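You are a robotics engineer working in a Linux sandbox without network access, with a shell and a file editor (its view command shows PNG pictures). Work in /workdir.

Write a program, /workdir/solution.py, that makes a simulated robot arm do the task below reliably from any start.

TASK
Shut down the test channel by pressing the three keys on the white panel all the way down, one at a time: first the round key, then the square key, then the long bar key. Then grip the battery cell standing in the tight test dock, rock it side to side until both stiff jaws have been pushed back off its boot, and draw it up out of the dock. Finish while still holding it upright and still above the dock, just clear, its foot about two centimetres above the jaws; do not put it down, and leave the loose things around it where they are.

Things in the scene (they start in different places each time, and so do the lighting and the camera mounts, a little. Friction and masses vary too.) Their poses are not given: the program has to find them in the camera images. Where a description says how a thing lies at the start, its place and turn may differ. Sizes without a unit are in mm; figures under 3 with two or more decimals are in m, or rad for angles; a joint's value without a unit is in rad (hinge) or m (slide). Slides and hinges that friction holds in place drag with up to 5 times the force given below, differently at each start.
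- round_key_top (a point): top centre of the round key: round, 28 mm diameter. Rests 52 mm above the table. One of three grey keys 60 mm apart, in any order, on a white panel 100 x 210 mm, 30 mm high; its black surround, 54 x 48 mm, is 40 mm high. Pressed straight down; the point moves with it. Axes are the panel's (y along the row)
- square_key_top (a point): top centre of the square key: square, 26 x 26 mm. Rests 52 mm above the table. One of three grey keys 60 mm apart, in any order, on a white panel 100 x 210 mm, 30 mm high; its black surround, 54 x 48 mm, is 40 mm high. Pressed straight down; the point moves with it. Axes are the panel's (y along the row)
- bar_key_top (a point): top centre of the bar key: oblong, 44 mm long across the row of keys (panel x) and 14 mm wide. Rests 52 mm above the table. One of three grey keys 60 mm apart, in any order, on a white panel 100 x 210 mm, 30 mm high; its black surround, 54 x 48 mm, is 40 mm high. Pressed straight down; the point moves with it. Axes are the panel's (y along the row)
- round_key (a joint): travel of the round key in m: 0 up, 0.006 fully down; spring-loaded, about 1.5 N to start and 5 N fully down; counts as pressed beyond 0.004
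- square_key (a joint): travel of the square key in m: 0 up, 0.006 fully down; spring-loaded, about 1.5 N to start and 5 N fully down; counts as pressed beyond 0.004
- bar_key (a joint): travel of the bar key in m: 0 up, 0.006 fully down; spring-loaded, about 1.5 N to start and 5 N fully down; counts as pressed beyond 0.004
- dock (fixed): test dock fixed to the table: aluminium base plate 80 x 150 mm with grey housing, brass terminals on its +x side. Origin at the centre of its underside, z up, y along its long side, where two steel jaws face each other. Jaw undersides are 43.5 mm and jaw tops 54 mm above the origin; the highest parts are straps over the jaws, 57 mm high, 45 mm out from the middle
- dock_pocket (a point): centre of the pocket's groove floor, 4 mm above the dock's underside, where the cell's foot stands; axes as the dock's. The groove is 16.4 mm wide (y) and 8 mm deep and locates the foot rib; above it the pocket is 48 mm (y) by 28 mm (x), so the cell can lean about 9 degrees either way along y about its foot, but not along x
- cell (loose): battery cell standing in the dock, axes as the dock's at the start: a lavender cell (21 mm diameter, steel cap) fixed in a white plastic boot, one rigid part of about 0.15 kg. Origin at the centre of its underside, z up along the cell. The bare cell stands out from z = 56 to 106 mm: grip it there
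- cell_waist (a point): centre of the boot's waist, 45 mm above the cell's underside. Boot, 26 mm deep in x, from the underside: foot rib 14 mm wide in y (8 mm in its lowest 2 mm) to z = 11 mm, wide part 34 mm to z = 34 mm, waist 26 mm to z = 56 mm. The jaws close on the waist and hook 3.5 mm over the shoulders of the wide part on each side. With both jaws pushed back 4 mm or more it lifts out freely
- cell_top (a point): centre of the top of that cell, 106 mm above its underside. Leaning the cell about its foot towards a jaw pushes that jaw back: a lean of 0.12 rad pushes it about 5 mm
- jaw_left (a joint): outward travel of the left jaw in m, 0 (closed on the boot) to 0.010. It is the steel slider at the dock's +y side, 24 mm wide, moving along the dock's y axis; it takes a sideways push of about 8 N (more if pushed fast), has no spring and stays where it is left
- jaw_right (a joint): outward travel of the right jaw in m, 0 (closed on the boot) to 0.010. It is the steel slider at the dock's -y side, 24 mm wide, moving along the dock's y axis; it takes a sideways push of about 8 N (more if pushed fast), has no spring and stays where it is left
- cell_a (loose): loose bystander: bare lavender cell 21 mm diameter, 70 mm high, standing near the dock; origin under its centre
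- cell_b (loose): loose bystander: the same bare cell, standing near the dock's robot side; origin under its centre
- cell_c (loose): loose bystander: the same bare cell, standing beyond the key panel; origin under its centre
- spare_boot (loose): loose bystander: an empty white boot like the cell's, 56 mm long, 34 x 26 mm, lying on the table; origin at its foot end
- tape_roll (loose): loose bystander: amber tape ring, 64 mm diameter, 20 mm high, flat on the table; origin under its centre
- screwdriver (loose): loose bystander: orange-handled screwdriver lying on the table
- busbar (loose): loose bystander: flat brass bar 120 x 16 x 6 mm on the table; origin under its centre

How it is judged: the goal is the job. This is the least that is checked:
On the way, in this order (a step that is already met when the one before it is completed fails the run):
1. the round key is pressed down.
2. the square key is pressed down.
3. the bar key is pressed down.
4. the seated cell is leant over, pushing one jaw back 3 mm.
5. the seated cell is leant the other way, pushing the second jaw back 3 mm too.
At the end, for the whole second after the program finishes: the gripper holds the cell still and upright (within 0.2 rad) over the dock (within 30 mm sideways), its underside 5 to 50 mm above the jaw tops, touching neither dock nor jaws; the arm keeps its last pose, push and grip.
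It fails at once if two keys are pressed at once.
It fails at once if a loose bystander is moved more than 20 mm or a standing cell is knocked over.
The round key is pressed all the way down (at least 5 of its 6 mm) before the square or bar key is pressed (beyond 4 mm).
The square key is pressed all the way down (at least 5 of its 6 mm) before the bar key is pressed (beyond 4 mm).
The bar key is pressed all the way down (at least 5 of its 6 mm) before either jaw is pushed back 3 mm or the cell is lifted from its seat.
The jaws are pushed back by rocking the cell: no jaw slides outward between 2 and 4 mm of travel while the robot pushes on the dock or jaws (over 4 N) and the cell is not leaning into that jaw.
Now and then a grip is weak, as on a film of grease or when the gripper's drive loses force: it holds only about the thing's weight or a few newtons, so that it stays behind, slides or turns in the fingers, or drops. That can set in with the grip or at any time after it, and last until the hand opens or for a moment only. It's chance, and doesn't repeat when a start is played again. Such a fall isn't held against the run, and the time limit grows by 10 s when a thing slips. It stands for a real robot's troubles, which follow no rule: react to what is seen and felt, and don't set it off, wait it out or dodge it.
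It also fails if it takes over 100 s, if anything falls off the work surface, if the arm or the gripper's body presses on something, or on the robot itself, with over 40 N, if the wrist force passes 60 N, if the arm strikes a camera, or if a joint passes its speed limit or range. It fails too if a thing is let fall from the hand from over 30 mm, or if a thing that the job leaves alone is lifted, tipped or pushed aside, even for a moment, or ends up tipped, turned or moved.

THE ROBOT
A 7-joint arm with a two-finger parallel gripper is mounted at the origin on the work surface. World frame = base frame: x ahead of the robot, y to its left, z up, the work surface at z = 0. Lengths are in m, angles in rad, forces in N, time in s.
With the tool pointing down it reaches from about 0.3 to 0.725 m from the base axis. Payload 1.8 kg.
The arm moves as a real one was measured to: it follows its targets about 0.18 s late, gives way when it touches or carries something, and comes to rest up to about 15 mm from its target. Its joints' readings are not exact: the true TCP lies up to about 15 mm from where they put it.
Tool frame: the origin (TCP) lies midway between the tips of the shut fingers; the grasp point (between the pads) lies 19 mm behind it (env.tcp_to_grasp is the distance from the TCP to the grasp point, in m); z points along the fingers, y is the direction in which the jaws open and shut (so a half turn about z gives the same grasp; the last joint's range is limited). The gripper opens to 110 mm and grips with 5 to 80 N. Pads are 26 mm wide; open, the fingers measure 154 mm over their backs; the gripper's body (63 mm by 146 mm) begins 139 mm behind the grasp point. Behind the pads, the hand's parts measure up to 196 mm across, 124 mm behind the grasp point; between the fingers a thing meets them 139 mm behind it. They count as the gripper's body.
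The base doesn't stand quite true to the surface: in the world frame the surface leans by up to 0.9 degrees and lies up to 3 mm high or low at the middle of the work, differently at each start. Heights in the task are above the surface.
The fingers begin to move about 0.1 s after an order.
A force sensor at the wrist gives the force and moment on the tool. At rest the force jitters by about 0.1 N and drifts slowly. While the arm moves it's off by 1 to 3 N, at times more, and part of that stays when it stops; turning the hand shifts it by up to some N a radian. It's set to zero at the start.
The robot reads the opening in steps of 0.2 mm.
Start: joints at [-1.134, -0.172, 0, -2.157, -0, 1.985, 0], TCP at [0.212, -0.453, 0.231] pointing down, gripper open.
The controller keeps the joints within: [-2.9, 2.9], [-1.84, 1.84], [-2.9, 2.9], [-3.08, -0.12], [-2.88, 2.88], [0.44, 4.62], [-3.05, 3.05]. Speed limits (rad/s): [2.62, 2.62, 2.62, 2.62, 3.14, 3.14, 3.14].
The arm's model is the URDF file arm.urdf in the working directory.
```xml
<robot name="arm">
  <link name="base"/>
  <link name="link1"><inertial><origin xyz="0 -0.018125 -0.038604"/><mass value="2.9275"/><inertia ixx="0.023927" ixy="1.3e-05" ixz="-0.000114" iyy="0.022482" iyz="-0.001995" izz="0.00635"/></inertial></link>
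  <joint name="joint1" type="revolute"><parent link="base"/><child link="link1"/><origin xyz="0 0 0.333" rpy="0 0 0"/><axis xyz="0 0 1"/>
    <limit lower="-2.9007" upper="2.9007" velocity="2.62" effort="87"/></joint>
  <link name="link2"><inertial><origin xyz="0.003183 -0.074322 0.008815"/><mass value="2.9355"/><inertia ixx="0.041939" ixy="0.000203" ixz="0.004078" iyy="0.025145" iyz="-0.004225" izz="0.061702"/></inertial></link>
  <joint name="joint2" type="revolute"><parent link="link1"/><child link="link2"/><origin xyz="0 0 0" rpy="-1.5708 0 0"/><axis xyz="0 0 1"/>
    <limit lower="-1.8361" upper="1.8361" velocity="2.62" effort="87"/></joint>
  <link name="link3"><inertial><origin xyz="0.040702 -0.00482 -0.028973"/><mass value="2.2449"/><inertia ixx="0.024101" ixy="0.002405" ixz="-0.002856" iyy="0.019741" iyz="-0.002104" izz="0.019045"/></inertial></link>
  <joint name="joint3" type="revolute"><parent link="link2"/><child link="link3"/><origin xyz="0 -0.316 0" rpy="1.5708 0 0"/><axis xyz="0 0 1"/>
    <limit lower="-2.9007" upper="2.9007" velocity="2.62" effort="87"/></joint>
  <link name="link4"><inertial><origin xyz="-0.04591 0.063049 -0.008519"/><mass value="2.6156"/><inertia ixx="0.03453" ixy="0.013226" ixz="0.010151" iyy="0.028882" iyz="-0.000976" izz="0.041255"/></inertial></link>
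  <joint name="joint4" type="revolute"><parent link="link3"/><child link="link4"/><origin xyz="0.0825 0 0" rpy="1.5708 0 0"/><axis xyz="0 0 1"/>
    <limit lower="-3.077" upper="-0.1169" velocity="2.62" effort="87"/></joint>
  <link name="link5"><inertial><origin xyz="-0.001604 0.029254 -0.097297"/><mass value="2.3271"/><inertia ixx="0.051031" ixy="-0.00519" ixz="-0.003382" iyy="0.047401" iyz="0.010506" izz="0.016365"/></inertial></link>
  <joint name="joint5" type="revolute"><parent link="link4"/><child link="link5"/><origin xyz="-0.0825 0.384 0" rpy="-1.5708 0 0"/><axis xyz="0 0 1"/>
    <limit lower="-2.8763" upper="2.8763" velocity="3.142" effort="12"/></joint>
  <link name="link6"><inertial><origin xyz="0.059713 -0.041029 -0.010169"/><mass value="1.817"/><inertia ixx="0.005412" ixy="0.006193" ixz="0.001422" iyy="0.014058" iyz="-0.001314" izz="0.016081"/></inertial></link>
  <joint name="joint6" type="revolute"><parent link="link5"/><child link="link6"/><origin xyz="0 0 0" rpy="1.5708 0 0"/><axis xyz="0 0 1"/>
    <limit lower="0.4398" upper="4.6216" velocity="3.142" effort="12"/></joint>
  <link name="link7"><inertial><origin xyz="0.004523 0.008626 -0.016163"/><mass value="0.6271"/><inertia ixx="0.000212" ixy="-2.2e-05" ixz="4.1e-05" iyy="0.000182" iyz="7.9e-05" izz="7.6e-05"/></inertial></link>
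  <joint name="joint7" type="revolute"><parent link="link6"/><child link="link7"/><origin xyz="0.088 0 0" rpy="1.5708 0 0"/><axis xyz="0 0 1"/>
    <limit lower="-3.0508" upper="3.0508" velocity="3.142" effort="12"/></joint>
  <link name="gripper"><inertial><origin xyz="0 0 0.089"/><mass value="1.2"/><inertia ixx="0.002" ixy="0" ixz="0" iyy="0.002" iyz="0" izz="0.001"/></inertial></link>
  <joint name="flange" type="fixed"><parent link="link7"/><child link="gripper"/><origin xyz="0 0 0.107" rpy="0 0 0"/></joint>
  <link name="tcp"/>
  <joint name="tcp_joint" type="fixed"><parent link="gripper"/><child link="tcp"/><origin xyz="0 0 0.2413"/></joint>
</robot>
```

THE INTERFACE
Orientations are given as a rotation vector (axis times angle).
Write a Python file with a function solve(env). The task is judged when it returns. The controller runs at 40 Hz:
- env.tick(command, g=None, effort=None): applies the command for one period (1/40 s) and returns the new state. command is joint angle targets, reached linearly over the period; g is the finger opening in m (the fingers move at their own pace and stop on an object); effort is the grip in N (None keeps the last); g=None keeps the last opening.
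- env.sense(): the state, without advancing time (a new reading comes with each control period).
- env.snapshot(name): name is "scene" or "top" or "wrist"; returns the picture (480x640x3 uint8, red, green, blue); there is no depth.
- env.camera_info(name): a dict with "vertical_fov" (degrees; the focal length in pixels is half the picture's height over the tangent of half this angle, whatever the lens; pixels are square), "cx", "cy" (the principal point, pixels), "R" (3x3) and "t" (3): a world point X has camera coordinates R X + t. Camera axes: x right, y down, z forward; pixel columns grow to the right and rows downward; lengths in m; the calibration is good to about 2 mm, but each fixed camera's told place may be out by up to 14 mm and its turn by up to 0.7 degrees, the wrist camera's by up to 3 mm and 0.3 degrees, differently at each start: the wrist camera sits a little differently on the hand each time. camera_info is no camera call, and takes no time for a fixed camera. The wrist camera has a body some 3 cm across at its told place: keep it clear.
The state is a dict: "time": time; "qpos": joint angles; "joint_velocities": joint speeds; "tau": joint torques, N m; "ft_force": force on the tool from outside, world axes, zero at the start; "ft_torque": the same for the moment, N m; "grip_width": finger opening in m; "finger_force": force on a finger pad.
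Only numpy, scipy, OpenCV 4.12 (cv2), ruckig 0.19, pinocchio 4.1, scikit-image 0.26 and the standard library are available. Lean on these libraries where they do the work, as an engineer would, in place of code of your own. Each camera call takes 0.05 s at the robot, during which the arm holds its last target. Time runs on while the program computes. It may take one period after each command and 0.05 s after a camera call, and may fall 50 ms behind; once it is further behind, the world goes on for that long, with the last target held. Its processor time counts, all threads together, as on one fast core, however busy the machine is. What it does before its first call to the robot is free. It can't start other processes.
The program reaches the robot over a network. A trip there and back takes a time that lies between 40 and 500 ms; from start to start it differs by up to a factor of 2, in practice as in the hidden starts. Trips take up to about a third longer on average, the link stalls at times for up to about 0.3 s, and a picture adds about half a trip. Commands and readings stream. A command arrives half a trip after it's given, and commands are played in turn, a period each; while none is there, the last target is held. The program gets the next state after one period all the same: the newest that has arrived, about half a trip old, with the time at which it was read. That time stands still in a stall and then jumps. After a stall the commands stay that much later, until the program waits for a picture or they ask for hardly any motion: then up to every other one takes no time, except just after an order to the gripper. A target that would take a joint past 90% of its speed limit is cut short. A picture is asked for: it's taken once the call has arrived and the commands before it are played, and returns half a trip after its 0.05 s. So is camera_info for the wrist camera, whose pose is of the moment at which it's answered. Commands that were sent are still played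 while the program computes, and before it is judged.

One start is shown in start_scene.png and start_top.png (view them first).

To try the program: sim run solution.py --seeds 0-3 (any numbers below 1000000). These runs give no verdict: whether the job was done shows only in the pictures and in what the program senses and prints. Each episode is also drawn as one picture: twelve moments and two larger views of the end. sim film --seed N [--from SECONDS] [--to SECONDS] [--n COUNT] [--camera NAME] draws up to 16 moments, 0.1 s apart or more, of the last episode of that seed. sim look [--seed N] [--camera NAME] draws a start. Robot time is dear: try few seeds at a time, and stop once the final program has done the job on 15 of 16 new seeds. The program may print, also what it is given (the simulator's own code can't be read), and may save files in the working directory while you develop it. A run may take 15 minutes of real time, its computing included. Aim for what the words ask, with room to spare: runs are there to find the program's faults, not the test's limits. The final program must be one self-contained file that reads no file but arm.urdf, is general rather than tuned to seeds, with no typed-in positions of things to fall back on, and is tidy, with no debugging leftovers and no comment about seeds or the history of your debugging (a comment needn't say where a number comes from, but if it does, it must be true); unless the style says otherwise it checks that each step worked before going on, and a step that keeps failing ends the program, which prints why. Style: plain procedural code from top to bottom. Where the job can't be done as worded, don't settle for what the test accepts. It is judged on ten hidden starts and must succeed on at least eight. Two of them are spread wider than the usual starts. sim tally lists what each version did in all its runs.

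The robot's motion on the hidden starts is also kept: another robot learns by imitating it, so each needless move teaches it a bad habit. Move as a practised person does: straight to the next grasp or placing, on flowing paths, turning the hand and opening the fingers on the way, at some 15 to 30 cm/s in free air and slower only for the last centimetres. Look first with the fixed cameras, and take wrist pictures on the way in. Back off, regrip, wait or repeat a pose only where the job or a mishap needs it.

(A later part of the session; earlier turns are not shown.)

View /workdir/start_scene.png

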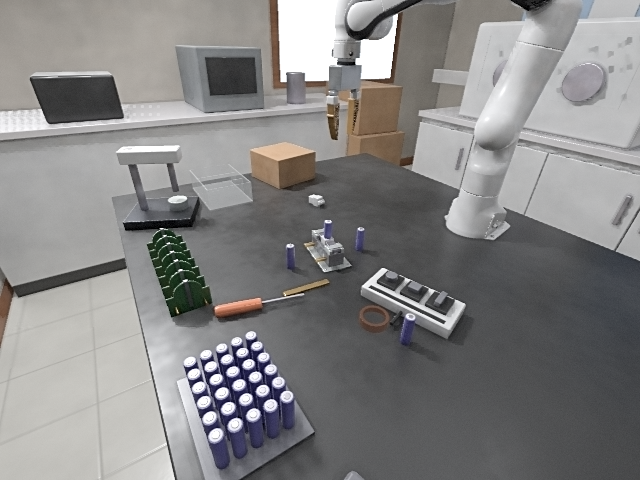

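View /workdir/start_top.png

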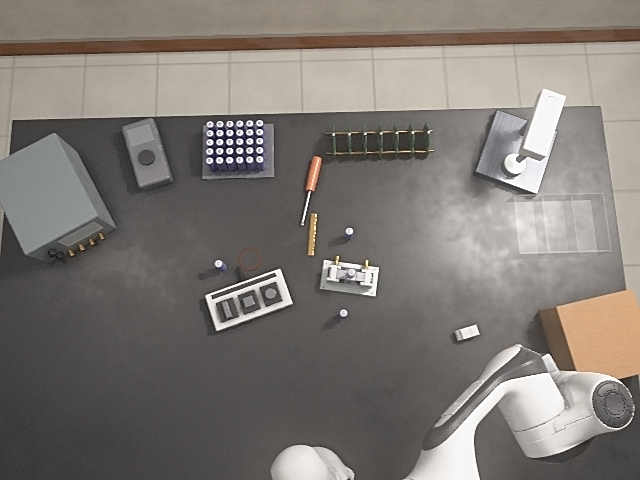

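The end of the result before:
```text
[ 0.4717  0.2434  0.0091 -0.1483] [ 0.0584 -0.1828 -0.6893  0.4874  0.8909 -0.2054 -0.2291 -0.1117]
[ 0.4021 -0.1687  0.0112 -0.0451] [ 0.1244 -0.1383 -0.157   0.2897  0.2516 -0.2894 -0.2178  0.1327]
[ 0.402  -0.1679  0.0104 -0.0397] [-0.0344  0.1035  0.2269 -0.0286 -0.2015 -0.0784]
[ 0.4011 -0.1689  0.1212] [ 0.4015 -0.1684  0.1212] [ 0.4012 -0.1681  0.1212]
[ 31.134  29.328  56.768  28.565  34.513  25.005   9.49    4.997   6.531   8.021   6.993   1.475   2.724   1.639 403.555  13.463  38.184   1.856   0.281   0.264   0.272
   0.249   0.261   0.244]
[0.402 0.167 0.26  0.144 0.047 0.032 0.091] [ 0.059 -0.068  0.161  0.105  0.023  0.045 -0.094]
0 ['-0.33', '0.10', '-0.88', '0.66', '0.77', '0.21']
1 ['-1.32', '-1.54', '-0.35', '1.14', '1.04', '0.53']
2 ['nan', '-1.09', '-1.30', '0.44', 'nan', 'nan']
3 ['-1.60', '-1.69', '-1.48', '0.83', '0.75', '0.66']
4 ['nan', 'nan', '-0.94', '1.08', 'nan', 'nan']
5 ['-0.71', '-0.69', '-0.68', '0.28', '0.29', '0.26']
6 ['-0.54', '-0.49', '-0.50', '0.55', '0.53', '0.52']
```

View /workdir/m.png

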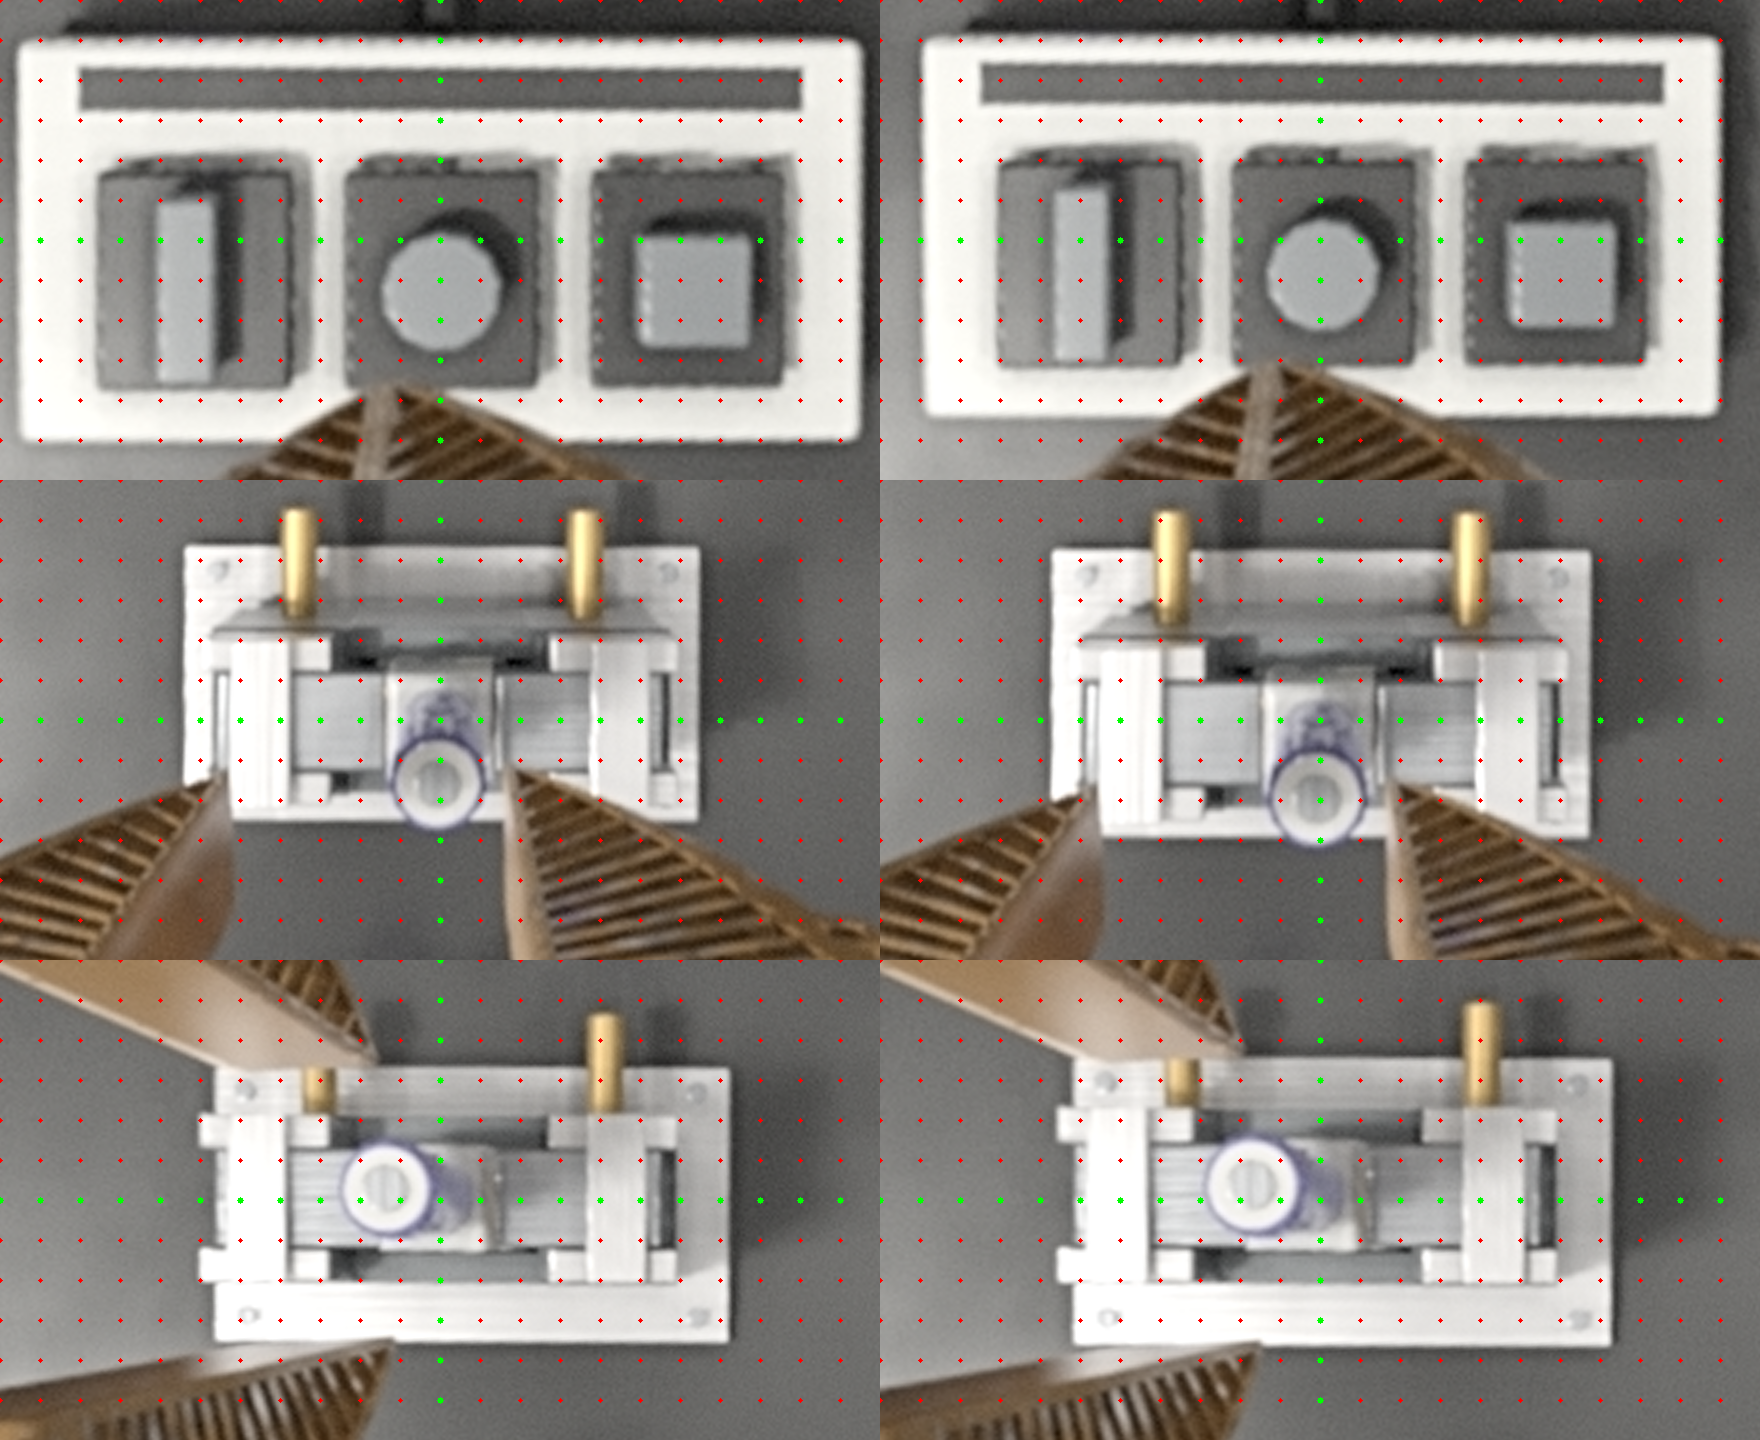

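```bash
cd /workdir; mkdir -p tops; (for s in $(seq 100 179); do f=$(sim look --seed $s --camera top | awk '{print $2}'); mv $f tops/$s.png; done; for i in $(seq 7 22); do cp pics/look_$i.png tops/$((i-3)).png; done; for i in 1 2 3 4; do cp pics/look_$i.png tops/$((i-1)).png; done) 
cat > solution.py <<'E'
"""Press the round, square and bar keys, rock the cell free of the dock's jaws and lift it clear.

A pose of a thing on the table is (x, y, z, yaw). Poses taken from wrist pictures are in the frame
that the joint readings give, so the readings' errors cancel when the hand goes there.
"""
from itertools import permutations
from types import SimpleNamespace

import cv2
import numpy as np
import pinocchio as pin
from ruckig import InputParameter, Ruckig, Trajectory
from scipy.interpolate import BPoly, CubicSpline
from scipy.ndimage import map_coordinates
from scipy.optimize import least_squares

cv2.setNumThreads(1)
MM = 0.001
DT = 1 / 40
UP = np.array([0.0, 0.0, 1.0])

# The arm behaves as springs and dampers in the joints and at the flange, with dry friction.
MODEL = pin.buildModelFromUrdf("arm.urdf")
DATA = MODEL.createData()
TCP = MODEL.getFrameId("tcp")
FLANGE = MODEL.getFrameId("gripper")
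IK_JOINTS = [0, 1, 3, 4, 5, 6]
JOINT_SPRING = np.diag([40.0, 30, 50, 25, 35, 25, 10])
JOINT_DAMPER = np.diag([4.0, 6, 5, 5, 3, 2, 1])
FLANGE_SPRING = np.diag([400.0] * 3 + [15.0] * 3)
FLANGE_DAMPER = np.diag([37.0] * 3 + [2.0] * 3)
JOINT_FRICTION = np.array([0.65, 0.7, 0.0, 0.9, 0.55, 0.4, 0.4])

# Key panel, in its own frame.
KEY_ORDER = ("round", "square", "bar")
KEY_SLOTS = np.array([[-8, y, 52] for y in (-60, 0, 60)]) * MM
KEY_TRAVEL = 6 * MM
KEY_BOTTOM_FORCE = 7.5

# Dock and cell, in the dock's frame.
FOOT_Z = 4 * MM
JAW_TOP_Z = 54 * MM
CELL_TOP_Z = 110 * MM
CELL_DIAMETER = 21 * MM
TIP_Z = 70 * MM
CLEARANCE = 20 * MM
OPENING = 60 * MM
GRIP_FORCE = 70.0
LEAN = 0.14

# Mixes of red, green and blue that bring out each material.
GREY = np.float32([1, 1, 1]) / 3
BRASS = np.float32([1, 1, -2])
LAVENDER = np.float32([-1, -1, 2])


class StepFailed(Exception):
    """A step did not work; the message says why."""


# ---------------------------------------------------------------- geometry

def frame(pose):
    return pin.SE3(pin.exp3(pose[3] * UP), np.array(pose[:3], float))


def place(transform, points):
    return points @ transform.rotation.T + transform.translation


def hand_down(yaw):
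    """Tool rotation pointing down, fingers closing along the y axis of a thing with this yaw."""
    yaw = (yaw + np.pi / 2) % np.pi - np.pi / 2
    return pin.exp3(yaw * UP) @ np.diag([1.0, -1.0, -1.0])


def tool_pose(q):
    pin.framesForwardKinematics(MODEL, DATA, q)
    return DATA.oMf[TCP].copy()


def jacobian(q, link):
    return pin.computeFrameJacobian(MODEL, DATA, q, link, pin.LOCAL_WORLD_ALIGNED)


def inverse_kinematics(goal, q):
    q = q.copy()
    for _ in range(20):
        now = tool_pose(q)
        error = np.r_[goal.translation - now.translation, pin.log3(goal.rotation @ now.rotation.T)]
        if np.abs(error).max() < 1e-7:
            return q
        q[IK_JOINTS] += np.linalg.solve(jacobian(q, TCP)[:, IK_JOINTS], error)
    raise StepFailed(f"{goal.translation.round(3)} is out of reach")


# ---------------------------------------------------------------- vision

def make_view(image, info, world_to_camera):
    focal = image.shape[0] / 2 / np.tan(np.radians(info["vertical_fov"]) / 2)
    lens = np.array([[focal, 0, info["cx"]], [0, focal, info["cy"]], [0, 0, 1]])
    return SimpleNamespace(image=image.astype(np.float32), matrix=lens @ world_to_camera.homogeneous[:3],
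                           eye=world_to_camera.inverse().translation)


def project(view, points):
    pixels = points @ view.matrix[:, :3].T + view.matrix[:, 3]
    return pixels[..., :2] / pixels[..., 2:]


def plan_view(view, channel, where, height, half, step):
    """The plane z = height of the frame `where`, resampled: columns along its x, rows along its y."""
    grid = np.array([[step, 0, -half[0] * step], [0, step, -half[1] * step], [0, 0, height], [0, 0, 1]])
    return cv2.warpPerspective(channel, view.matrix @ where.homogeneous @ grid, (2 * half[0] + 1, 2 * half[1] + 1),
                               flags=cv2.INTER_LINEAR | cv2.WARP_INVERSE_MAP, borderMode=cv2.BORDER_REPLICATE)


def box_edges(x, y, z, colour, sign, sides="xXyY", foot=None):
    """Rows (point, foot height, outward normal, colour mix, sign) along a box's top edges, given in mm.

    sign is +1 if the box has more of the colour than its background, -1 if less, 0 if it may be either.
    With `foot`, a side that faces the camera is outlined at that height instead.
    """
    xs, ys = np.arange(x[0] + 2.5, x[1] - 2, 3), np.arange(y[0] + 2.5, y[1] - 2, 3)
    lines = {"x": [(x[0], v, -1, 0) for v in ys], "X": [(x[1], v, 1, 0) for v in ys],
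             "y": [(v, y[0], 0, -1) for v in xs], "Y": [(v, y[1], 0, 1) for v in xs]}
    return np.array([[a * MM, b * MM, z * MM, (foot or z) * MM, nx, ny, 0, *colour, sign]
                     for side in sides for a, b, nx, ny in lines[side]])


def disc_edges(radius, colour, sign):
    return np.array([[radius * MM * np.cos(a), radius * MM * np.sin(a), 0, 0, np.cos(a), np.sin(a), 0, *colour, sign]
                     for a in np.linspace(0, 2 * np.pi, 32, endpoint=False)])


# A thing's sketch is one layer per colour: (colour mix, height, background, boxes (x, y, value)), in mm.
PANEL = SimpleNamespace(
    name="key panel", half=(56, 111),
    layers=[(GREY, 35, 100, [((-50, 50), (-105, 105), 235), ((33, 43), (-90, 90), 80)]
             + [((-35, 19), (y - 24, y + 24), 80) for y in (-60, 0, 60)]
             + [((-20, 4), (y - 11, y + 11), 140) for y in (-60, 0, 60)])],
    edges=np.vstack([box_edges((-50, 50), (-105, 105), 30, GREY, 1), box_edges((33, 43), (-90, 90), 30, GREY, -1)]
                    + [box_edges((-35, 19), (y - 24, y + 24), 40, GREY, -1, foot=30) for y in (-60, 0, 60)]))
DOCK = SimpleNamespace(
    name="dock", half=(58, 83),
    layers=[(GREY * 0.6, 10, 60, [((-40, 40), (-75, 75), 110)]),
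            (BRASS, 26, 0, [((23, 52), (y - 4.5, y + 4.5), 160) for y in (-39.5, 39.5)]),
            (LAVENDER, 85, 0, [((-11, 11), (-11, 11), 70)])],
    edges=np.vstack([box_edges((-40, 40), (-75, 75), 4, GREY, 0)]
                    + [box_edges((28, 52), (y - 4.5, y + 4.5), 26, BRASS / 2, 1, "XyY") for y in (-39.5, 39.5)]
                    + [box_edges((-12, 12), y, 54, GREY, 1, "xX") for y in ((-27, -15), (15, 27))]
                    + [box_edges((-12, 12), (37, 53), 57, GREY, 1, "y"),
                       box_edges((-12, 12), (-53, -37), 57, GREY, 1, "Y")]))
KEY_EDGES = {"round": disc_edges(14, GREY, 0), "square": box_edges((-13, 13), (-13, 13), 0, GREY, 0),
             "bar": box_edges((-22, 22), (-7, 7), 0, GREY, 0)}


def sketch(thing, step):
    """Picture of the thing from above at `step` metres a pixel."""
    half = np.round(np.array(thing.half) * MM / step).astype(int)
    x, y = np.meshgrid(*[np.arange(-h, h + 1) * step / MM for h in half])
    layers = []
    for _, _, background, boxes in thing.layers:
        layer = np.full(x.shape, background, np.float32)
        for xs, ys, value in boxes:
            inside = np.minimum.reduce([x - xs[0], xs[1] - x, y - ys[0], ys[1] - y])
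            layer += np.clip(0.5 + inside * MM / step, 0, 1) * (value - layer)
        layers.append(layer)
    return np.dstack(layers), half


def search(view, thing, centre, radius, yaws, step):
    """Pose, within `radius` of `centre`, at which the picture is most like the thing's sketch."""
    template, half = sketch(thing, step)
    reach = round(radius / step)
    channels = [(cv2.GaussianBlur(view.image @ colour, (0, 0), 0.7), z * MM) for colour, z, _, _ in thing.layers]
    best_score, best_pose = -1.0, None
    for yaw in yaws:
        where = frame([*centre, yaw])
        plan = np.dstack([plan_view(view, channel, where, z, half + reach, step) for channel, z in channels])
        _, score, _, peak = cv2.minMaxLoc(cv2.matchTemplate(plan, template, cv2.TM_CCOEFF_NORMED))
        if score > best_score:
            best_score, best_pose = score, np.r_[where.act(np.r_[np.array(peak) - reach, 0] * step), yaw]
    thing.score = best_score #DEV
    if best_score < 0.35:
        raise StepFailed(f"cannot see the {thing.name}")
    return best_pose


def find_edges(view, where, edges, reach):
    """Look `reach` pixels to each side of every model edge point for the strongest edge in the picture.

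    Returns the model points, the image normals, the pixels found and their contrast.
    """
    points, normals = edges[:, :3].copy(), edges[:, 4:7]
    facing = np.sum((where.actInv(view.eye) - points) * normals, axis=1) > 0
    points[facing, 2] = edges[facing, 3]
    pixels = project(view, place(where, points))
    along = project(view, place(where, points + MM * np.cross(normals, UP))) - pixels
    across = along[:, ::-1] * [1, -1] / np.linalg.norm(along, axis=1, keepdims=True)
    offsets = np.arange(-reach - 1, reach + 1.1, 0.25)
    rays = (pixels[:, None] + offsets[:, None] * across[:, None]).astype(np.float32)
    samples = cv2.remap(cv2.GaussianBlur(view.image, (0, 0), 0.7), rays, None, cv2.INTER_CUBIC)
    profile = np.einsum("nkc,nc->nk", samples, edges[:, 7:10])
    drop = profile[:, :-8] - profile[:, 8:]
    contrast = np.where(edges[:, 10:] == 0, np.abs(drop), drop * edges[:, 10:])
    found = pixels + offsets[4:-4][contrast.argmax(axis=1), None] * across
    return points, across, found, contrast.max(axis=1)


def fit_edges(view, thing, pose):
    """Refine the pose so that the thing's edges lie on those in a wrist picture."""
    for reach in (6, 4, 2):
        points, across, found, contrast = find_edges(view, frame(pose), thing.edges, reach)
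        weight = np.clip(contrast / 25, 0, 1)

        def misfit(p):
            return np.sum((project(view, place(frame(p), points)) - found) * across, axis=1)

        pose = least_squares(lambda p: weight * misfit(p), pose, loss="cauchy", f_scale=reach / 4,
                             x_scale=[1, 1, 4, 10], xtol=1e-5).x
    agreeing = np.mean((np.abs(misfit(pose)) < 1.2) & (contrast > 8))
    thing.agree = agreeing; thing.dbg=(misfit(pose),found,contrast) #DEV
    if agreeing < 0.5:
        raise StepFailed(f"the {thing.name} does not match its model in the wrist picture")
    return pose


def locate_from_top(view, thing):
    middle_of_reach = np.array([0.5, 0.0, 0.0])
    pose = search(view, thing, middle_of_reach, 0.42, np.radians(np.arange(-180, 180, 12)), 6 * MM)
    return search(view, thing, pose[:3], 0.02, pose[3] + np.radians(np.arange(-10, 11, 2)), 2.5 * MM)


def locate_from_wrist(view, thing, guess):
    pose = search(view, thing, guess[:3], 0.06, guess[3] + np.radians(np.arange(-9, 10, 3)), 2 * MM)
    return fit_edges(view, thing, pose)


def identify_keys(view, panel):
    """World positions of the key tops, in the order in which they are to be pressed."""
    tops = place(frame(panel), KEY_SLOTS)
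    likeness = np.array([[np.sqrt(find_edges(view, frame([*top, panel[3]]), KEY_EDGES[name], 0.5)[3]).mean()
                          for top in tops] for name in KEY_ORDER])
    ranked = sorted((likeness[range(3), slots].sum(), slots) for slots in permutations(range(3)))
    print("keys", ranked[-1], ranked[-2], likeness.round(1).tolist()) #DEV
    if ranked[-1][0] < 1.03 * ranked[-2][0]:
        raise StepFailed("cannot tell the keys apart")
    return tops[list(ranked[-1][1])]


def cell_slide(gripped, now, cap_depth):
    """How far the cell's cap has slid down the fingers between two wrist views; inf if it is not found."""
    def cap(view, slide, half):
        return np.dstack([plan_view(view, view.image @ colour, view.tool, slide - cap_depth, half, 0.5 * MM)
                          for colour in (GREY, LAVENDER)])

    template = cap(gripped, 0.0, (26, 20))
    slides = np.arange(-4, 45) * MM
    scores = [cv2.matchTemplate(cap(now, slide, (26, 22)), template, cv2.TM_CCOEFF_NORMED).max() for slide in slides]
    print("slide", slides[np.argmax(scores)], max(scores)) #DEV
    return slides[np.argmax(scores)] if max(scores) > 0.5 else np.inf


# ---------------------------------------------------------------- motion

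def connect(env):
    """The arm's running state: planned pose and joints, push, grip order and latest readings."""
    lens = env.camera_info("wrist")
    state = env.sense()
    q = np.array(state["qpos"])
    pose = tool_pose(q)
    return SimpleNamespace(env=env, state=state, q=q, speed=np.zeros(7), drag=np.zeros(7), pose=pose,
                           push=np.zeros(3), opening=None, effort=None,
                           lens=lens, mount=pin.SE3(np.array(lens["R"]), np.array(lens["t"])) * pose)


def tick(arm):
    """Send arm.pose for one period, with the target shifted so that the arm's springs supply the
    damping, inertia and friction torques of the motion and the force arm.push at the grasp point."""
    q = inverse_kinematics(arm.pose, arm.q)
    speed = (q - arm.q) / DT
    arm.drag = np.clip(arm.drag + (q - arm.q) / 0.004, -1, 1)
    at_flange = jacobian(q, FLANGE)
    lever = -arm.env.tcp_to_grasp * arm.pose.rotation[:, 2]
    torque = ((JOINT_DAMPER + at_flange.T @ FLANGE_DAMPER @ at_flange) @ speed
              + pin.crba(MODEL, DATA, q) @ (speed - arm.speed) / DT + JOINT_FRICTION * arm.drag
              + jacobian(q, TCP).T @ np.r_[arm.push, np.cross(lever, arm.push)])
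    target = q + np.linalg.solve(JOINT_SPRING + at_flange.T @ FLANGE_SPRING @ at_flange, torque)
    arm.q, arm.speed = q, speed
    arm.state = arm.env.tick(target, arm.opening, arm.effort)


def hold(arm, seconds):
    for _ in range(round(seconds / DT)):
        tick(arm)


def felt_pose(arm):
    return tool_pose(np.array(arm.state["qpos"]))


def ease(u):
    u = np.clip(u, 0, 1)
    return u ** 3 * (10 - 15 * u + 6 * u ** 2)


def progress(length, speed, slow_length):
    """Distance covered at each period of a jerk-limited move whose last `slow_length` is slow."""
    legs = [(length, speed, 0.0)]
    if 0 < slow_length < length - 10 * MM:
        legs = [(length - slow_length, speed, 0.05), (length, 0.05, 0.0)]
    plan, distances, start = InputParameter(1), [], DT
    plan.current_position, plan.max_acceleration, plan.max_jerk = [0.0], [0.7], [4.0]
    for end, top_speed, end_speed in legs:
        plan.target_position, plan.target_velocity, plan.max_velocity = [end], [end_speed], [top_speed]
        leg = Trajectory(1)
        Ruckig(1).calculate(plan, leg)
        times = np.arange(start, leg.duration, DT)
        distances += [leg.at_time(t)[0][0] for t in times]
        start += len(times) * DT - leg.duration
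        plan.current_position, plan.current_velocity = [end], [end_speed]
    return np.array(distances + [length])


def move(arm, points, rotation, speed=0.3, slow_length=0.0, abort=None):
    """Follow the Bezier curve from the present pose over `points`, turning to `rotation` and letting go
    of any push on the way. Returns False if `abort` cut it short."""
    curve = BPoly(np.array([arm.pose.translation, *points])[:, None], [0, 1])(np.linspace(0, 1, 100))
    lengths = np.r_[0, np.cumsum(np.linalg.norm(np.diff(curve, axis=0), axis=1))]
    path = CubicSpline(lengths, curve)
    distances = progress(lengths[-1], speed, slow_length)
    start, push = arm.pose.rotation.copy(), arm.push
    turn = pin.log3(rotation @ start.T)
    for i, distance in enumerate(distances, 1):
        arm.pose = pin.SE3(pin.exp3(turn * ease(i / len(distances))) @ start, path(distance))
        arm.push = push * (1 - ease(i / min(8, len(distances))))
        tick(arm)
        if abort and abort():
            arm.speed = np.zeros(7)
            return False
    return True


def wrist_view(arm):
    hold(arm, 0.1)
    image = arm.env.snapshot("wrist")
    arm.state = arm.env.sense()
    tool = felt_pose(arm)
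    view = make_view(image, arm.lens, arm.mount * tool.inverse())
    view.tool = tool
    print("view err", ((tool.translation - arm.pose.translation) / MM).round(1), pin.log3(tool.rotation @ arm.pose.rotation.T).round(3), np.abs(arm.state["joint_velocities"]).max().round(3)) #DEV
    return view


def lookout(pose, height, setback):
    """TCP position from which the wrist camera sees a thing past the fingertips."""
    return pose[:3] + height * UP - setback * hand_down(pose[3])[:, 0]


# ---------------------------------------------------------------- the job

def press_key(arm, name, top, rotation):
    bottom = top - KEY_TRAVEL * UP
    here = arm.pose.translation
    over = bottom + 45 * MM * UP
    way = [here + 45 * MM * UP, over] if here[2] < over[2] else [over + 25 * MM * UP, over]
    move(arm, way + [bottom], rotation, speed=0.2, slow_length=12 * MM)
    for i in range(1, 100):
        arm.push = -(7 * ease(i / 8) + 4 * i * DT) * UP
        tick(arm)
        if arm.state["ft_force"][2] > KEY_BOTTOM_FORCE:
            break
    print(name, arm.state["time"], i, ((felt_pose(arm).translation - bottom) / MM).round(1), arm.state["ft_force"].round(1)) #DEV


def rock(arm, foot, side_axis):
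    upright = arm.pose
    lean_axis = np.cross(UP, side_axis)

    def leant(angle):
        turn = pin.exp3(angle * lean_axis)
        return pin.SE3(turn @ upright.rotation, foot + turn @ (upright.translation - foot))

    def felt_lean():
        grasp = felt_pose(arm).act(-arm.env.tcp_to_grasp * UP) - foot
        return np.arctan2(grasp @ side_axis, grasp[2])

    angle = 0.0
    for side in (1, -1, 0):
        start, push, force = angle, arm.push, 0.0
        for i in range(1, 200):
            angle = start + (side * LEAN - start) * ease(i / 28)
            arm.pose = leant(angle)
            short = LEAN - side * felt_lean()
            if i > 16:
                force = min(force + DT * np.clip(4 + 200 * short, 0, 16), 35)
            arm.push = push * (1 - ease(i / 16)) + side * force * side_axis
            tick(arm)
            if i >= 28 and (short < 0 or side == 0):
                break
        print("rock", side, arm.state["time"], i, round(force, 1), felt_lean(), arm.state["ft_force"].round(1)) #DEV


def run(env):
    arm = connect(env)
    info = env.camera_info("top")
    top_view = make_view(env.snapshot("top"), info, pin.SE3(np.array(info["R"]), np.array(info["t"])))
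    panel_guess, dock_guess = locate_from_top(top_view, PANEL), locate_from_top(top_view, DOCK)

    arm.opening, arm.effort = 0.0, 30.0
    move(arm, [lookout(panel_guess, 0.18, 0.03)], hand_down(panel_guess[3]))
    view = wrist_view(arm)
    panel = locate_from_wrist(view, PANEL, panel_guess)
    print("panel", panel_guess.round(4), panel.round(4), PANEL.score, PANEL.agree) #DEV
    for name, top in zip(KEY_ORDER, identify_keys(view, panel)):
        press_key(arm, name, top, hand_down(panel[3]))

    dock_guess[:3] += panel[:3] - panel_guess[:3]
    arm.opening = OPENING
    above = lookout(dock_guess, 0.18, 0.01)
    move(arm, [np.r_[arm.pose.translation[:2], above[2]], above], hand_down(dock_guess[3]))
    dock = locate_from_wrist(wrist_view(arm), DOCK, dock_guess)
    print("dock", dock_guess.round(4), dock.round(4), DOCK.score, DOCK.agree) #DEV
    rotation = hand_down(dock[3])
    tip = dock[:3] + TIP_Z * UP
    move(arm, [tip + 70 * MM * UP, tip + 50 * MM * UP, tip], rotation, speed=0.2, slow_length=10 * MM)
    arm.opening, arm.effort = 0.0, GRIP_FORCE
    hold(arm, 0.7)
    gripped = wrist_view(arm)
    rock(arm, dock[:3] + FOOT_Z * UP, rotation[:, 1])
    wrist_view(arm) #DEV
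    move(arm, [tip + (JAW_TOP_Z + CLEARANCE - FOOT_Z) * UP], rotation, speed=0.1)
    cell_slide(gripped, wrist_view(arm), CELL_TOP_Z - TIP_Z)


def solve(env):
    try:
        run(env)
    except StepFailed as reason:
        print("Stopped:", reason)
E
cat > tt.py <<'E'
import solution as S,pickle,glob,cv2,numpy as np,pinocchio as pin,time
info=pickle.load(open(glob.glob('d/start_*')[0],'rb'))['top'][0]
T=[];R=[]
for f in sorted(glob.glob('tops/*.png')):
    im=cv2.imread(f)[...,::-1]; v=S.make_view(im,info,pin.SE3(info['R'],info['t'])); row=[];t=time.time()
    for th in (S.PANEL,S.DOCK):
        p=S.locate_from_top(v,th); row+=[*p[[0,1,3]],th.score]
        T.append(S.plan_view(v,v.image,S.frame(p),.02,(35,55),.0022)[...,::-1])
    R.append(row+[time.time()-t])
R=np.array(R); np.set_printoptions(precision=2,suppress=True); print(R.min(0),R.max(0),np.sort(R[:,3])[:5],np.sort(R[:,7])[:5],sep='\n')
T+=[T[0]*0]*(-len(T)%24)
cv2.imwrite('m.png',np.vstack([np.hstack(T[i:i+24]) for i in range(0,len(T),24)]))
E
python3 tt.py
cat > tw.py <<'E'
import solution as S,pickle,cv2,numpy as np,pinocchio as pin,time
L,P=pickle.load(open('d/e1.pk','rb'))
for k,th,g in [(0,S.PANEL,[.46,.25,0,-.1]),(1,S.PANEL,[.46,.25,0,-.1]),(3,S.DOCK,[.41,-.15,0,0]),(4,S.DOCK,[.41,-.15,0,0]),(5,S.DOCK,[.41,-.15,0,0])]:
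    im,c,s=P[k]; v=S.make_view(im,c,pin.SE3(c['R'],c['t'])); t=time.time()
    p=S.locate_from_wrist(v,th,np.array(g)); print(p.round(4),th.score,th.agree,time.time()-t)
    if th is S.PANEL: S.identify_keys(v,p)
    print(S.project(v,S.place(S.tool_pose(s['qpos']),np.array([[0,0,0],[.008,0,0]]))))
E
python3 tw.py
```

View /workdir/m.png

```text
[ 0.43  0.04 -0.73  0.76  0.4  -0.38 -0.52  0.55  0.86]
[ 0.66  0.32  2.83  0.91  0.71 -0.03  0.42  0.7   1.82]
[0.76 0.79 0.81 0.82 0.83]
[0.55 0.55 0.56 0.57 0.58]
[ 0.4719  0.2432  0.01   -0.1478] 0.7544265985488892 0.8701550387596899 0.2005472183227539
keys (np.float64(22.789852944410985), (1, 0, 2)) (np.float64(19.86173191628201), (0, 1, 2)) [[6.6, 7.8, 3.4], [7.9, 6.1, 2.8], [2.2, 2.5, 7.1]]
[[292.65131673 273.47363738]
 [292.47296084 259.40782153]]
[ 0.4712  0.2433  0.0094 -0.1473] 0.6188033223152161 0.7577519379844961 0.11772775650024414
keys (np.float64(19.79021944404186), (1, 0, 2)) (np.float64(17.84819612427608), (0, 1, 2)) [[6.2, 6.1, 2.8], [7.5, 5.5, 2.7], [2.3, 3.3, 6.2]]
[[292.62968101 273.46154594]
 [292.45109067 259.39447452]]
[ 0.4021 -0.1682  0.0117 -0.0441] 0.5950273871421814 0.9519230769230769 0.156280517578125
[[292.63019388 273.47164023]
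 [292.45142499 259.40529398]]
[ 0.4021 -0.1675  0.0105 -0.0431] 0.5176701545715332 0.8701923076923077 0.14500784873962402
[[292.6232392  273.46114311]
 [292.44419617 259.39449076]]
[ 0.4034 -0.1674  0.0102 -0.044 ] 0.5267276763916016 0.8365384615384616 0.18053054809570312
[[292.63447833 273.47843839]
 [292.45598154 259.41257701]]
[ WARN:0@116.860] global loadsave.cpp:1063 imwrite_ Unsupported depth image for selected encoder is fallbacked to CV_8U.
```

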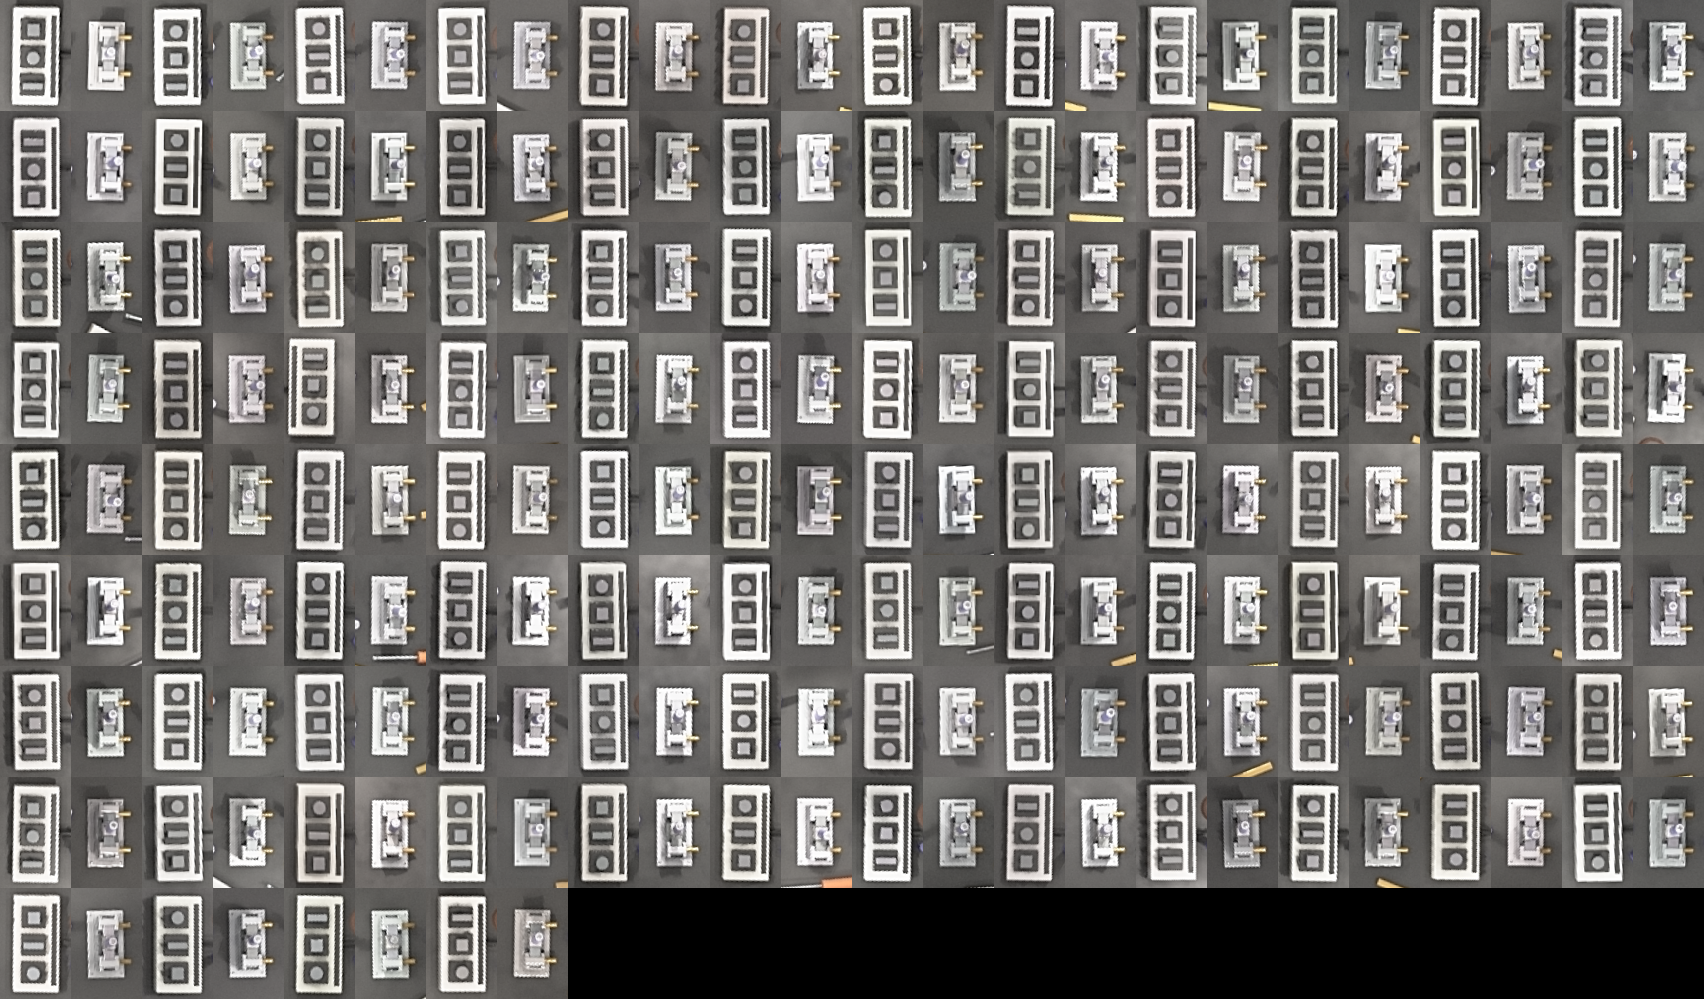

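```bash
cd /workdir; python3 - <<'E'
s=open('solution.py').read()
s=s.replace('''np.radians(np.arange(-180, 180, 12)), 6 * MM)
    return search(view, thing, pose[:3], 0.02, pose[3] + np.radians(np.arange(-10, 11, 2)), 2.5 * MM)''','''np.radians(np.arange(-90, 91, 12)), 6 * MM)
    either_way_round = np.radians(np.r_[-9:10:3, 171:190:3])
    return search(view, thing, pose[:3], 0.025, pose[3] + either_way_round, 3 * MM)''')
s=s.replace("image=image.astype(np.float32), matrix=lens @ world_to_camera.homogeneous[:3],\n                           eye","image=cv2.GaussianBlur(image.astype(np.float32), (0, 0), 0.7),\n                           matrix=lens @ world_to_camera.homogeneous[:3], eye")
s=s.replace("(cv2.GaussianBlur(view.image @ colour, (0, 0), 0.7), z * MM)","(cv2.transform(view.image, colour[None]), z * MM)")
s=s.replace("cv2.remap(cv2.GaussianBlur(view.image, (0, 0), 0.7),","cv2.remap(view.image,")
s=s.replace("np.arange(-9, 10, 3)), 2 * MM)","np.arange(-6, 7, 3)), 2.5 * MM)")
s=s.replace('''    def cap(view, slide, half):
        return np.dstack([plan_view(view, view.image @ colour, view.tool, slide - cap_depth, half, 0.5 * MM)
                          for colour in (GREY, LAVENDER)])
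''','''    def cap(view, slide, half):
        plan = plan_view(view, view.image, view.tool, slide - cap_depth, half, 0.5 * MM)
        return plan @ np.c_[GREY, LAVENDER]
''')
open('solution.py','w').write(s)
E
cat > wrap.txt <<'E'

_solve=solve
class _Env:
    def __init__(s,e): s.e=e; s.tcp_to_grasp=e.tcp_to_grasp; s.L=[]; s.P=[]; s.C={}
    def sense(s): return s.e.sense()
    def camera_info(s,n): s.C[n]=s.e.camera_info(n); return s.C[n]
    def snapshot(s,n):
        im=s.e.snapshot(n); s.P.append((n,im,s.e.sense())); return im
    def tick(s,q,g=None,e=None):
        import sys
        a=sys._getframe(1).f_locals['arm']
        st=s.e.tick(q,g,e); s.L.append(dict(st,cmd=q,ref=a.pose.homogeneous.copy(),push=np.array(a.push),g=g)); return st
def solve(env):
    import pickle,zlib
    e=_Env(env)
    try: _solve(e)
    finally:
        f='d/run_%04x.pk'%(zlib.crc32(e.C['top']['R'].tobytes())&0xffff); print(f)
        pickle.dump((e.L,e.P,e.C),open(f,'wb'))
E
cat > go.sh <<'E'
cat solution.py wrap.txt > dev.py; sim run dev.py --seeds $1
E
python3 tt.py 2>/dev/null; python3 tw.py | grep -v '\[\[2\|^ \['; sh go.sh 0
```

```text
[ 0.43  0.04 -0.73  0.8   0.4  -0.38 -0.52  0.55  0.54]
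[ 0.66  0.32  0.79  0.9   0.71 -0.03  0.42  0.71  0.92]
[0.8  0.81 0.82 0.82 0.82]
[0.55 0.55 0.56 0.57 0.57]
[ 0.4719  0.2432  0.0101 -0.148 ] 0.7540419101715088 0.875968992248062 0.0696258544921875
keys (np.float64(22.79728716223216), (1, 0, 2)) (np.float64(19.86221419393253), (0, 1, 2)) [[6.6, 7.8, 3.4], [7.9, 6.1, 2.8], [2.2, 2.5, 7.1]]
[ 0.4712  0.2433  0.0093 -0.1472] 0.5967562794685364 0.7635658914728682 0.06838440895080566
keys (np.float64(19.754542231465663), (1, 0, 2)) (np.float64(17.834970447862208), (0, 1, 2)) [[6.2, 6.1, 2.8], [7.5, 5.5, 2.7], [2.3, 3.3, 6.2]]
[ 0.4021 -0.1682  0.0117 -0.0441] 0.5969088673591614 0.9519230769230769 0.1072537899017334
[ 0.4021 -0.1675  0.0105 -0.0431] 0.524054765701294 0.8846153846153846 0.0990607738494873
[ 0.4034 -0.1675  0.0102 -0.044 ] 0.5303406119346619 0.8317307692307693 0.10927510261535645
seed 0: ran (21.64 s, 0.57 s of it while the program computed)
  peaks (forces smoothed over 0.04 s; joint_speed as a share of its limit): {'wrist_N': 11.99, 'joint_speed': 0.42}
  printed:
    view err [ 0.8 -0.2  0.4] [ 0.002 -0.006  0.   ] 0.002
    panel [ 0.4719  0.2473  0.     -0.1571] [ 0.4717  0.2441  0.0103 -0.149 ] 0.7997180223464966 0.9224806201550387
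    keys (np.float64(22.27208530206951), (1, 0, 2)) (np.float64(19.19536578432407), (0, 1, 2)) [[6.4, 7.6, 3.1], [7.7, 5.9, 2.7], [1.7, 2.2, 7.0]]
    round 6.1833 22 [ 0.5  1.3 -1.2] [-1.5  0.  10.6]
    square 7.9833 24 [ 0.6  1.1 -2. ] [-2.3  0.  11.6]
    bar 9.975 21 [-0.5 -2.3 -0.6] [-2.6 -1.2 12.4]
    view err [-0.3  0.9  1. ] [ 0.    -0.005 -0.01 ] 0.004
    dock [ 0.4017 -0.1619  0.0103 -0.0524] [ 0.4019 -0.1679  0.0115 -0.0435] 0.6169106364250183 0.9759615384615384
    view err [ 1.6 -0.1  2.4] [-0.001 -0.004 -0.01 ] 0.003
    rock 1 16.3667 49 9.2 0.1405309343099269 [-1.1  7.6  1.1]
    rock -1 17.5417 47 9.3 -0.1421854725929079 [-2.5 -7.7  2.4]
    rock 0 18.225 28 4.8 -0.07163648434717704 [-1.8 -1.3  0.4]
    view err [ 1.1 -0.4  2.4] [-0.009 -0.007 -0.007] 0.002
    view err [-0.2 -0.6 -3.1] [-0.006  0.004 -0.007] 0.002
    slide 0.0 0.9606482
    d/run_99d1.pk
seed 0 drawn, picture: /workdir/pics/film_3_0.png
1 run
```

View /workdir/pics/film_3_0.png

```bash
cd /workdir; cat > lg.py <<'E'
import pickle,sys,numpy as np,solution as S,pinocchio as pin,cv2
np.set_printoptions(precision=1,suppress=True,linewidth=190,floatmode='fixed',sign=' ')
L,P,C=pickle.load(open('d/run_%s.pk'%sys.argv[1],'rb'))
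a,b,k=float(sys.argv[2]),float(sys.argv[3]),int(sys.argv[4])
for s in L[::k]:
    if a<=s['time']<=b:
        T=S.tool_pose(s['qpos']); R0=np.diag([1.,-1,-1])
        print('%.2f'%s['time'],s['ref'][:3,3]*1e3,T.translation*1e3,pin.log3(s['ref'][:3,:3]@R0)[:2]*1e3,pin.log3(T.rotation@R0)[:2]*1e3,'P',s['push'],'F',s['ft_force'],'%.1f %.0f'%(s['grip_width']*1e3,s['finger_force']))
W=[p[1][100:400,130:470,::-1] for p in P if p[0]=='wrist']; W+=[W[0]*0]*(-len(W)%3)
cv2.imwrite('m.png',cv2.resize(np.vstack([np.hstack(W[i:i+3]) for i in range(0,len(W),3)]),None,fx=1.8,fy=1.8,interpolation=cv2.INTER_CUBIC))
E
python3 lg.py 99d1 4 21 3
```

View /workdir/m.png

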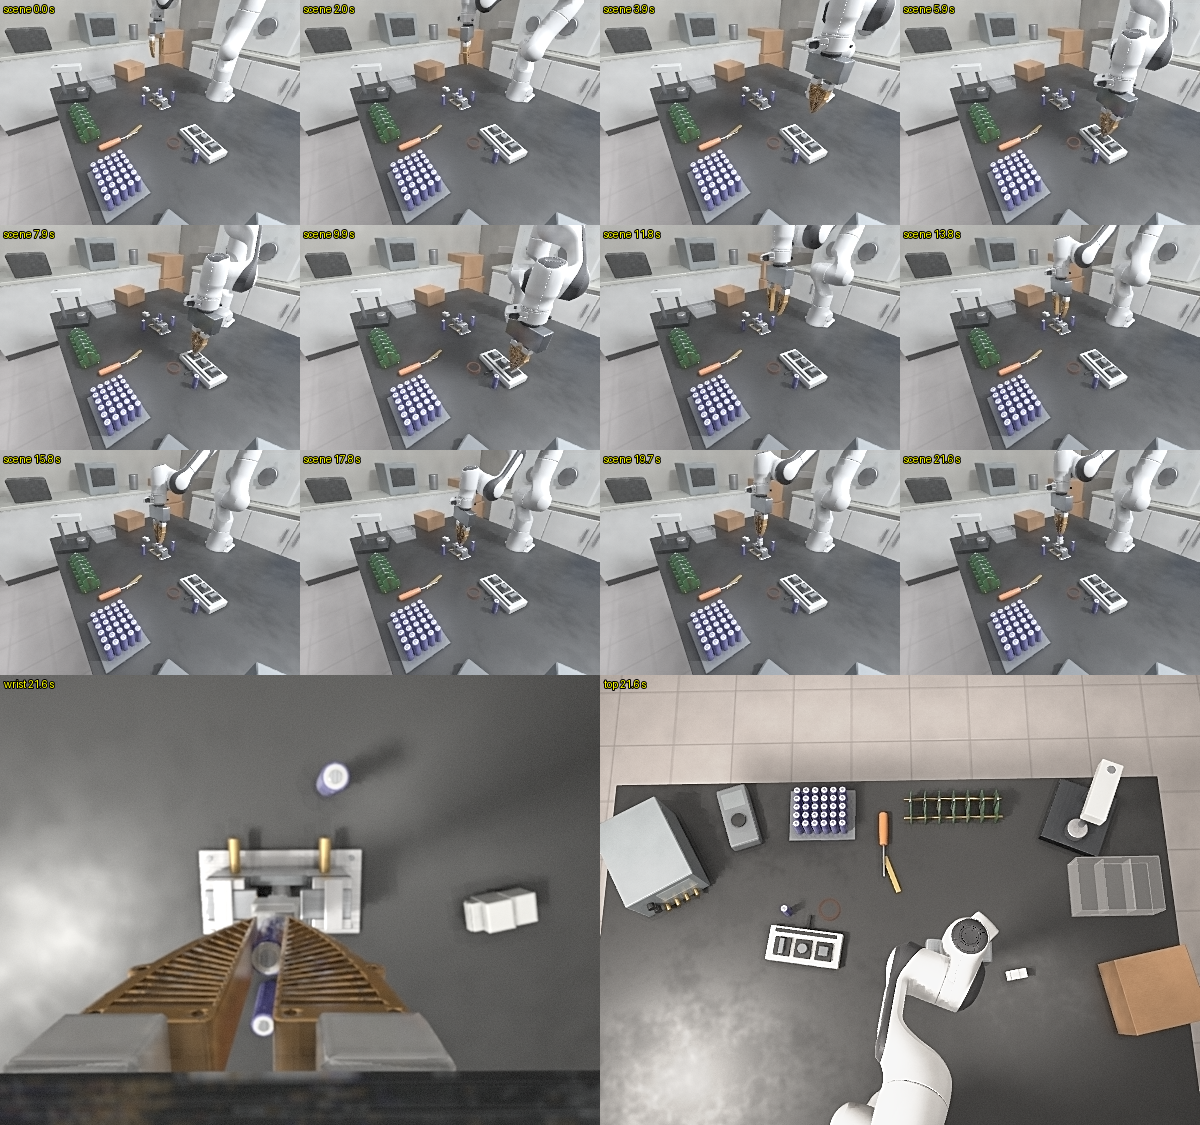

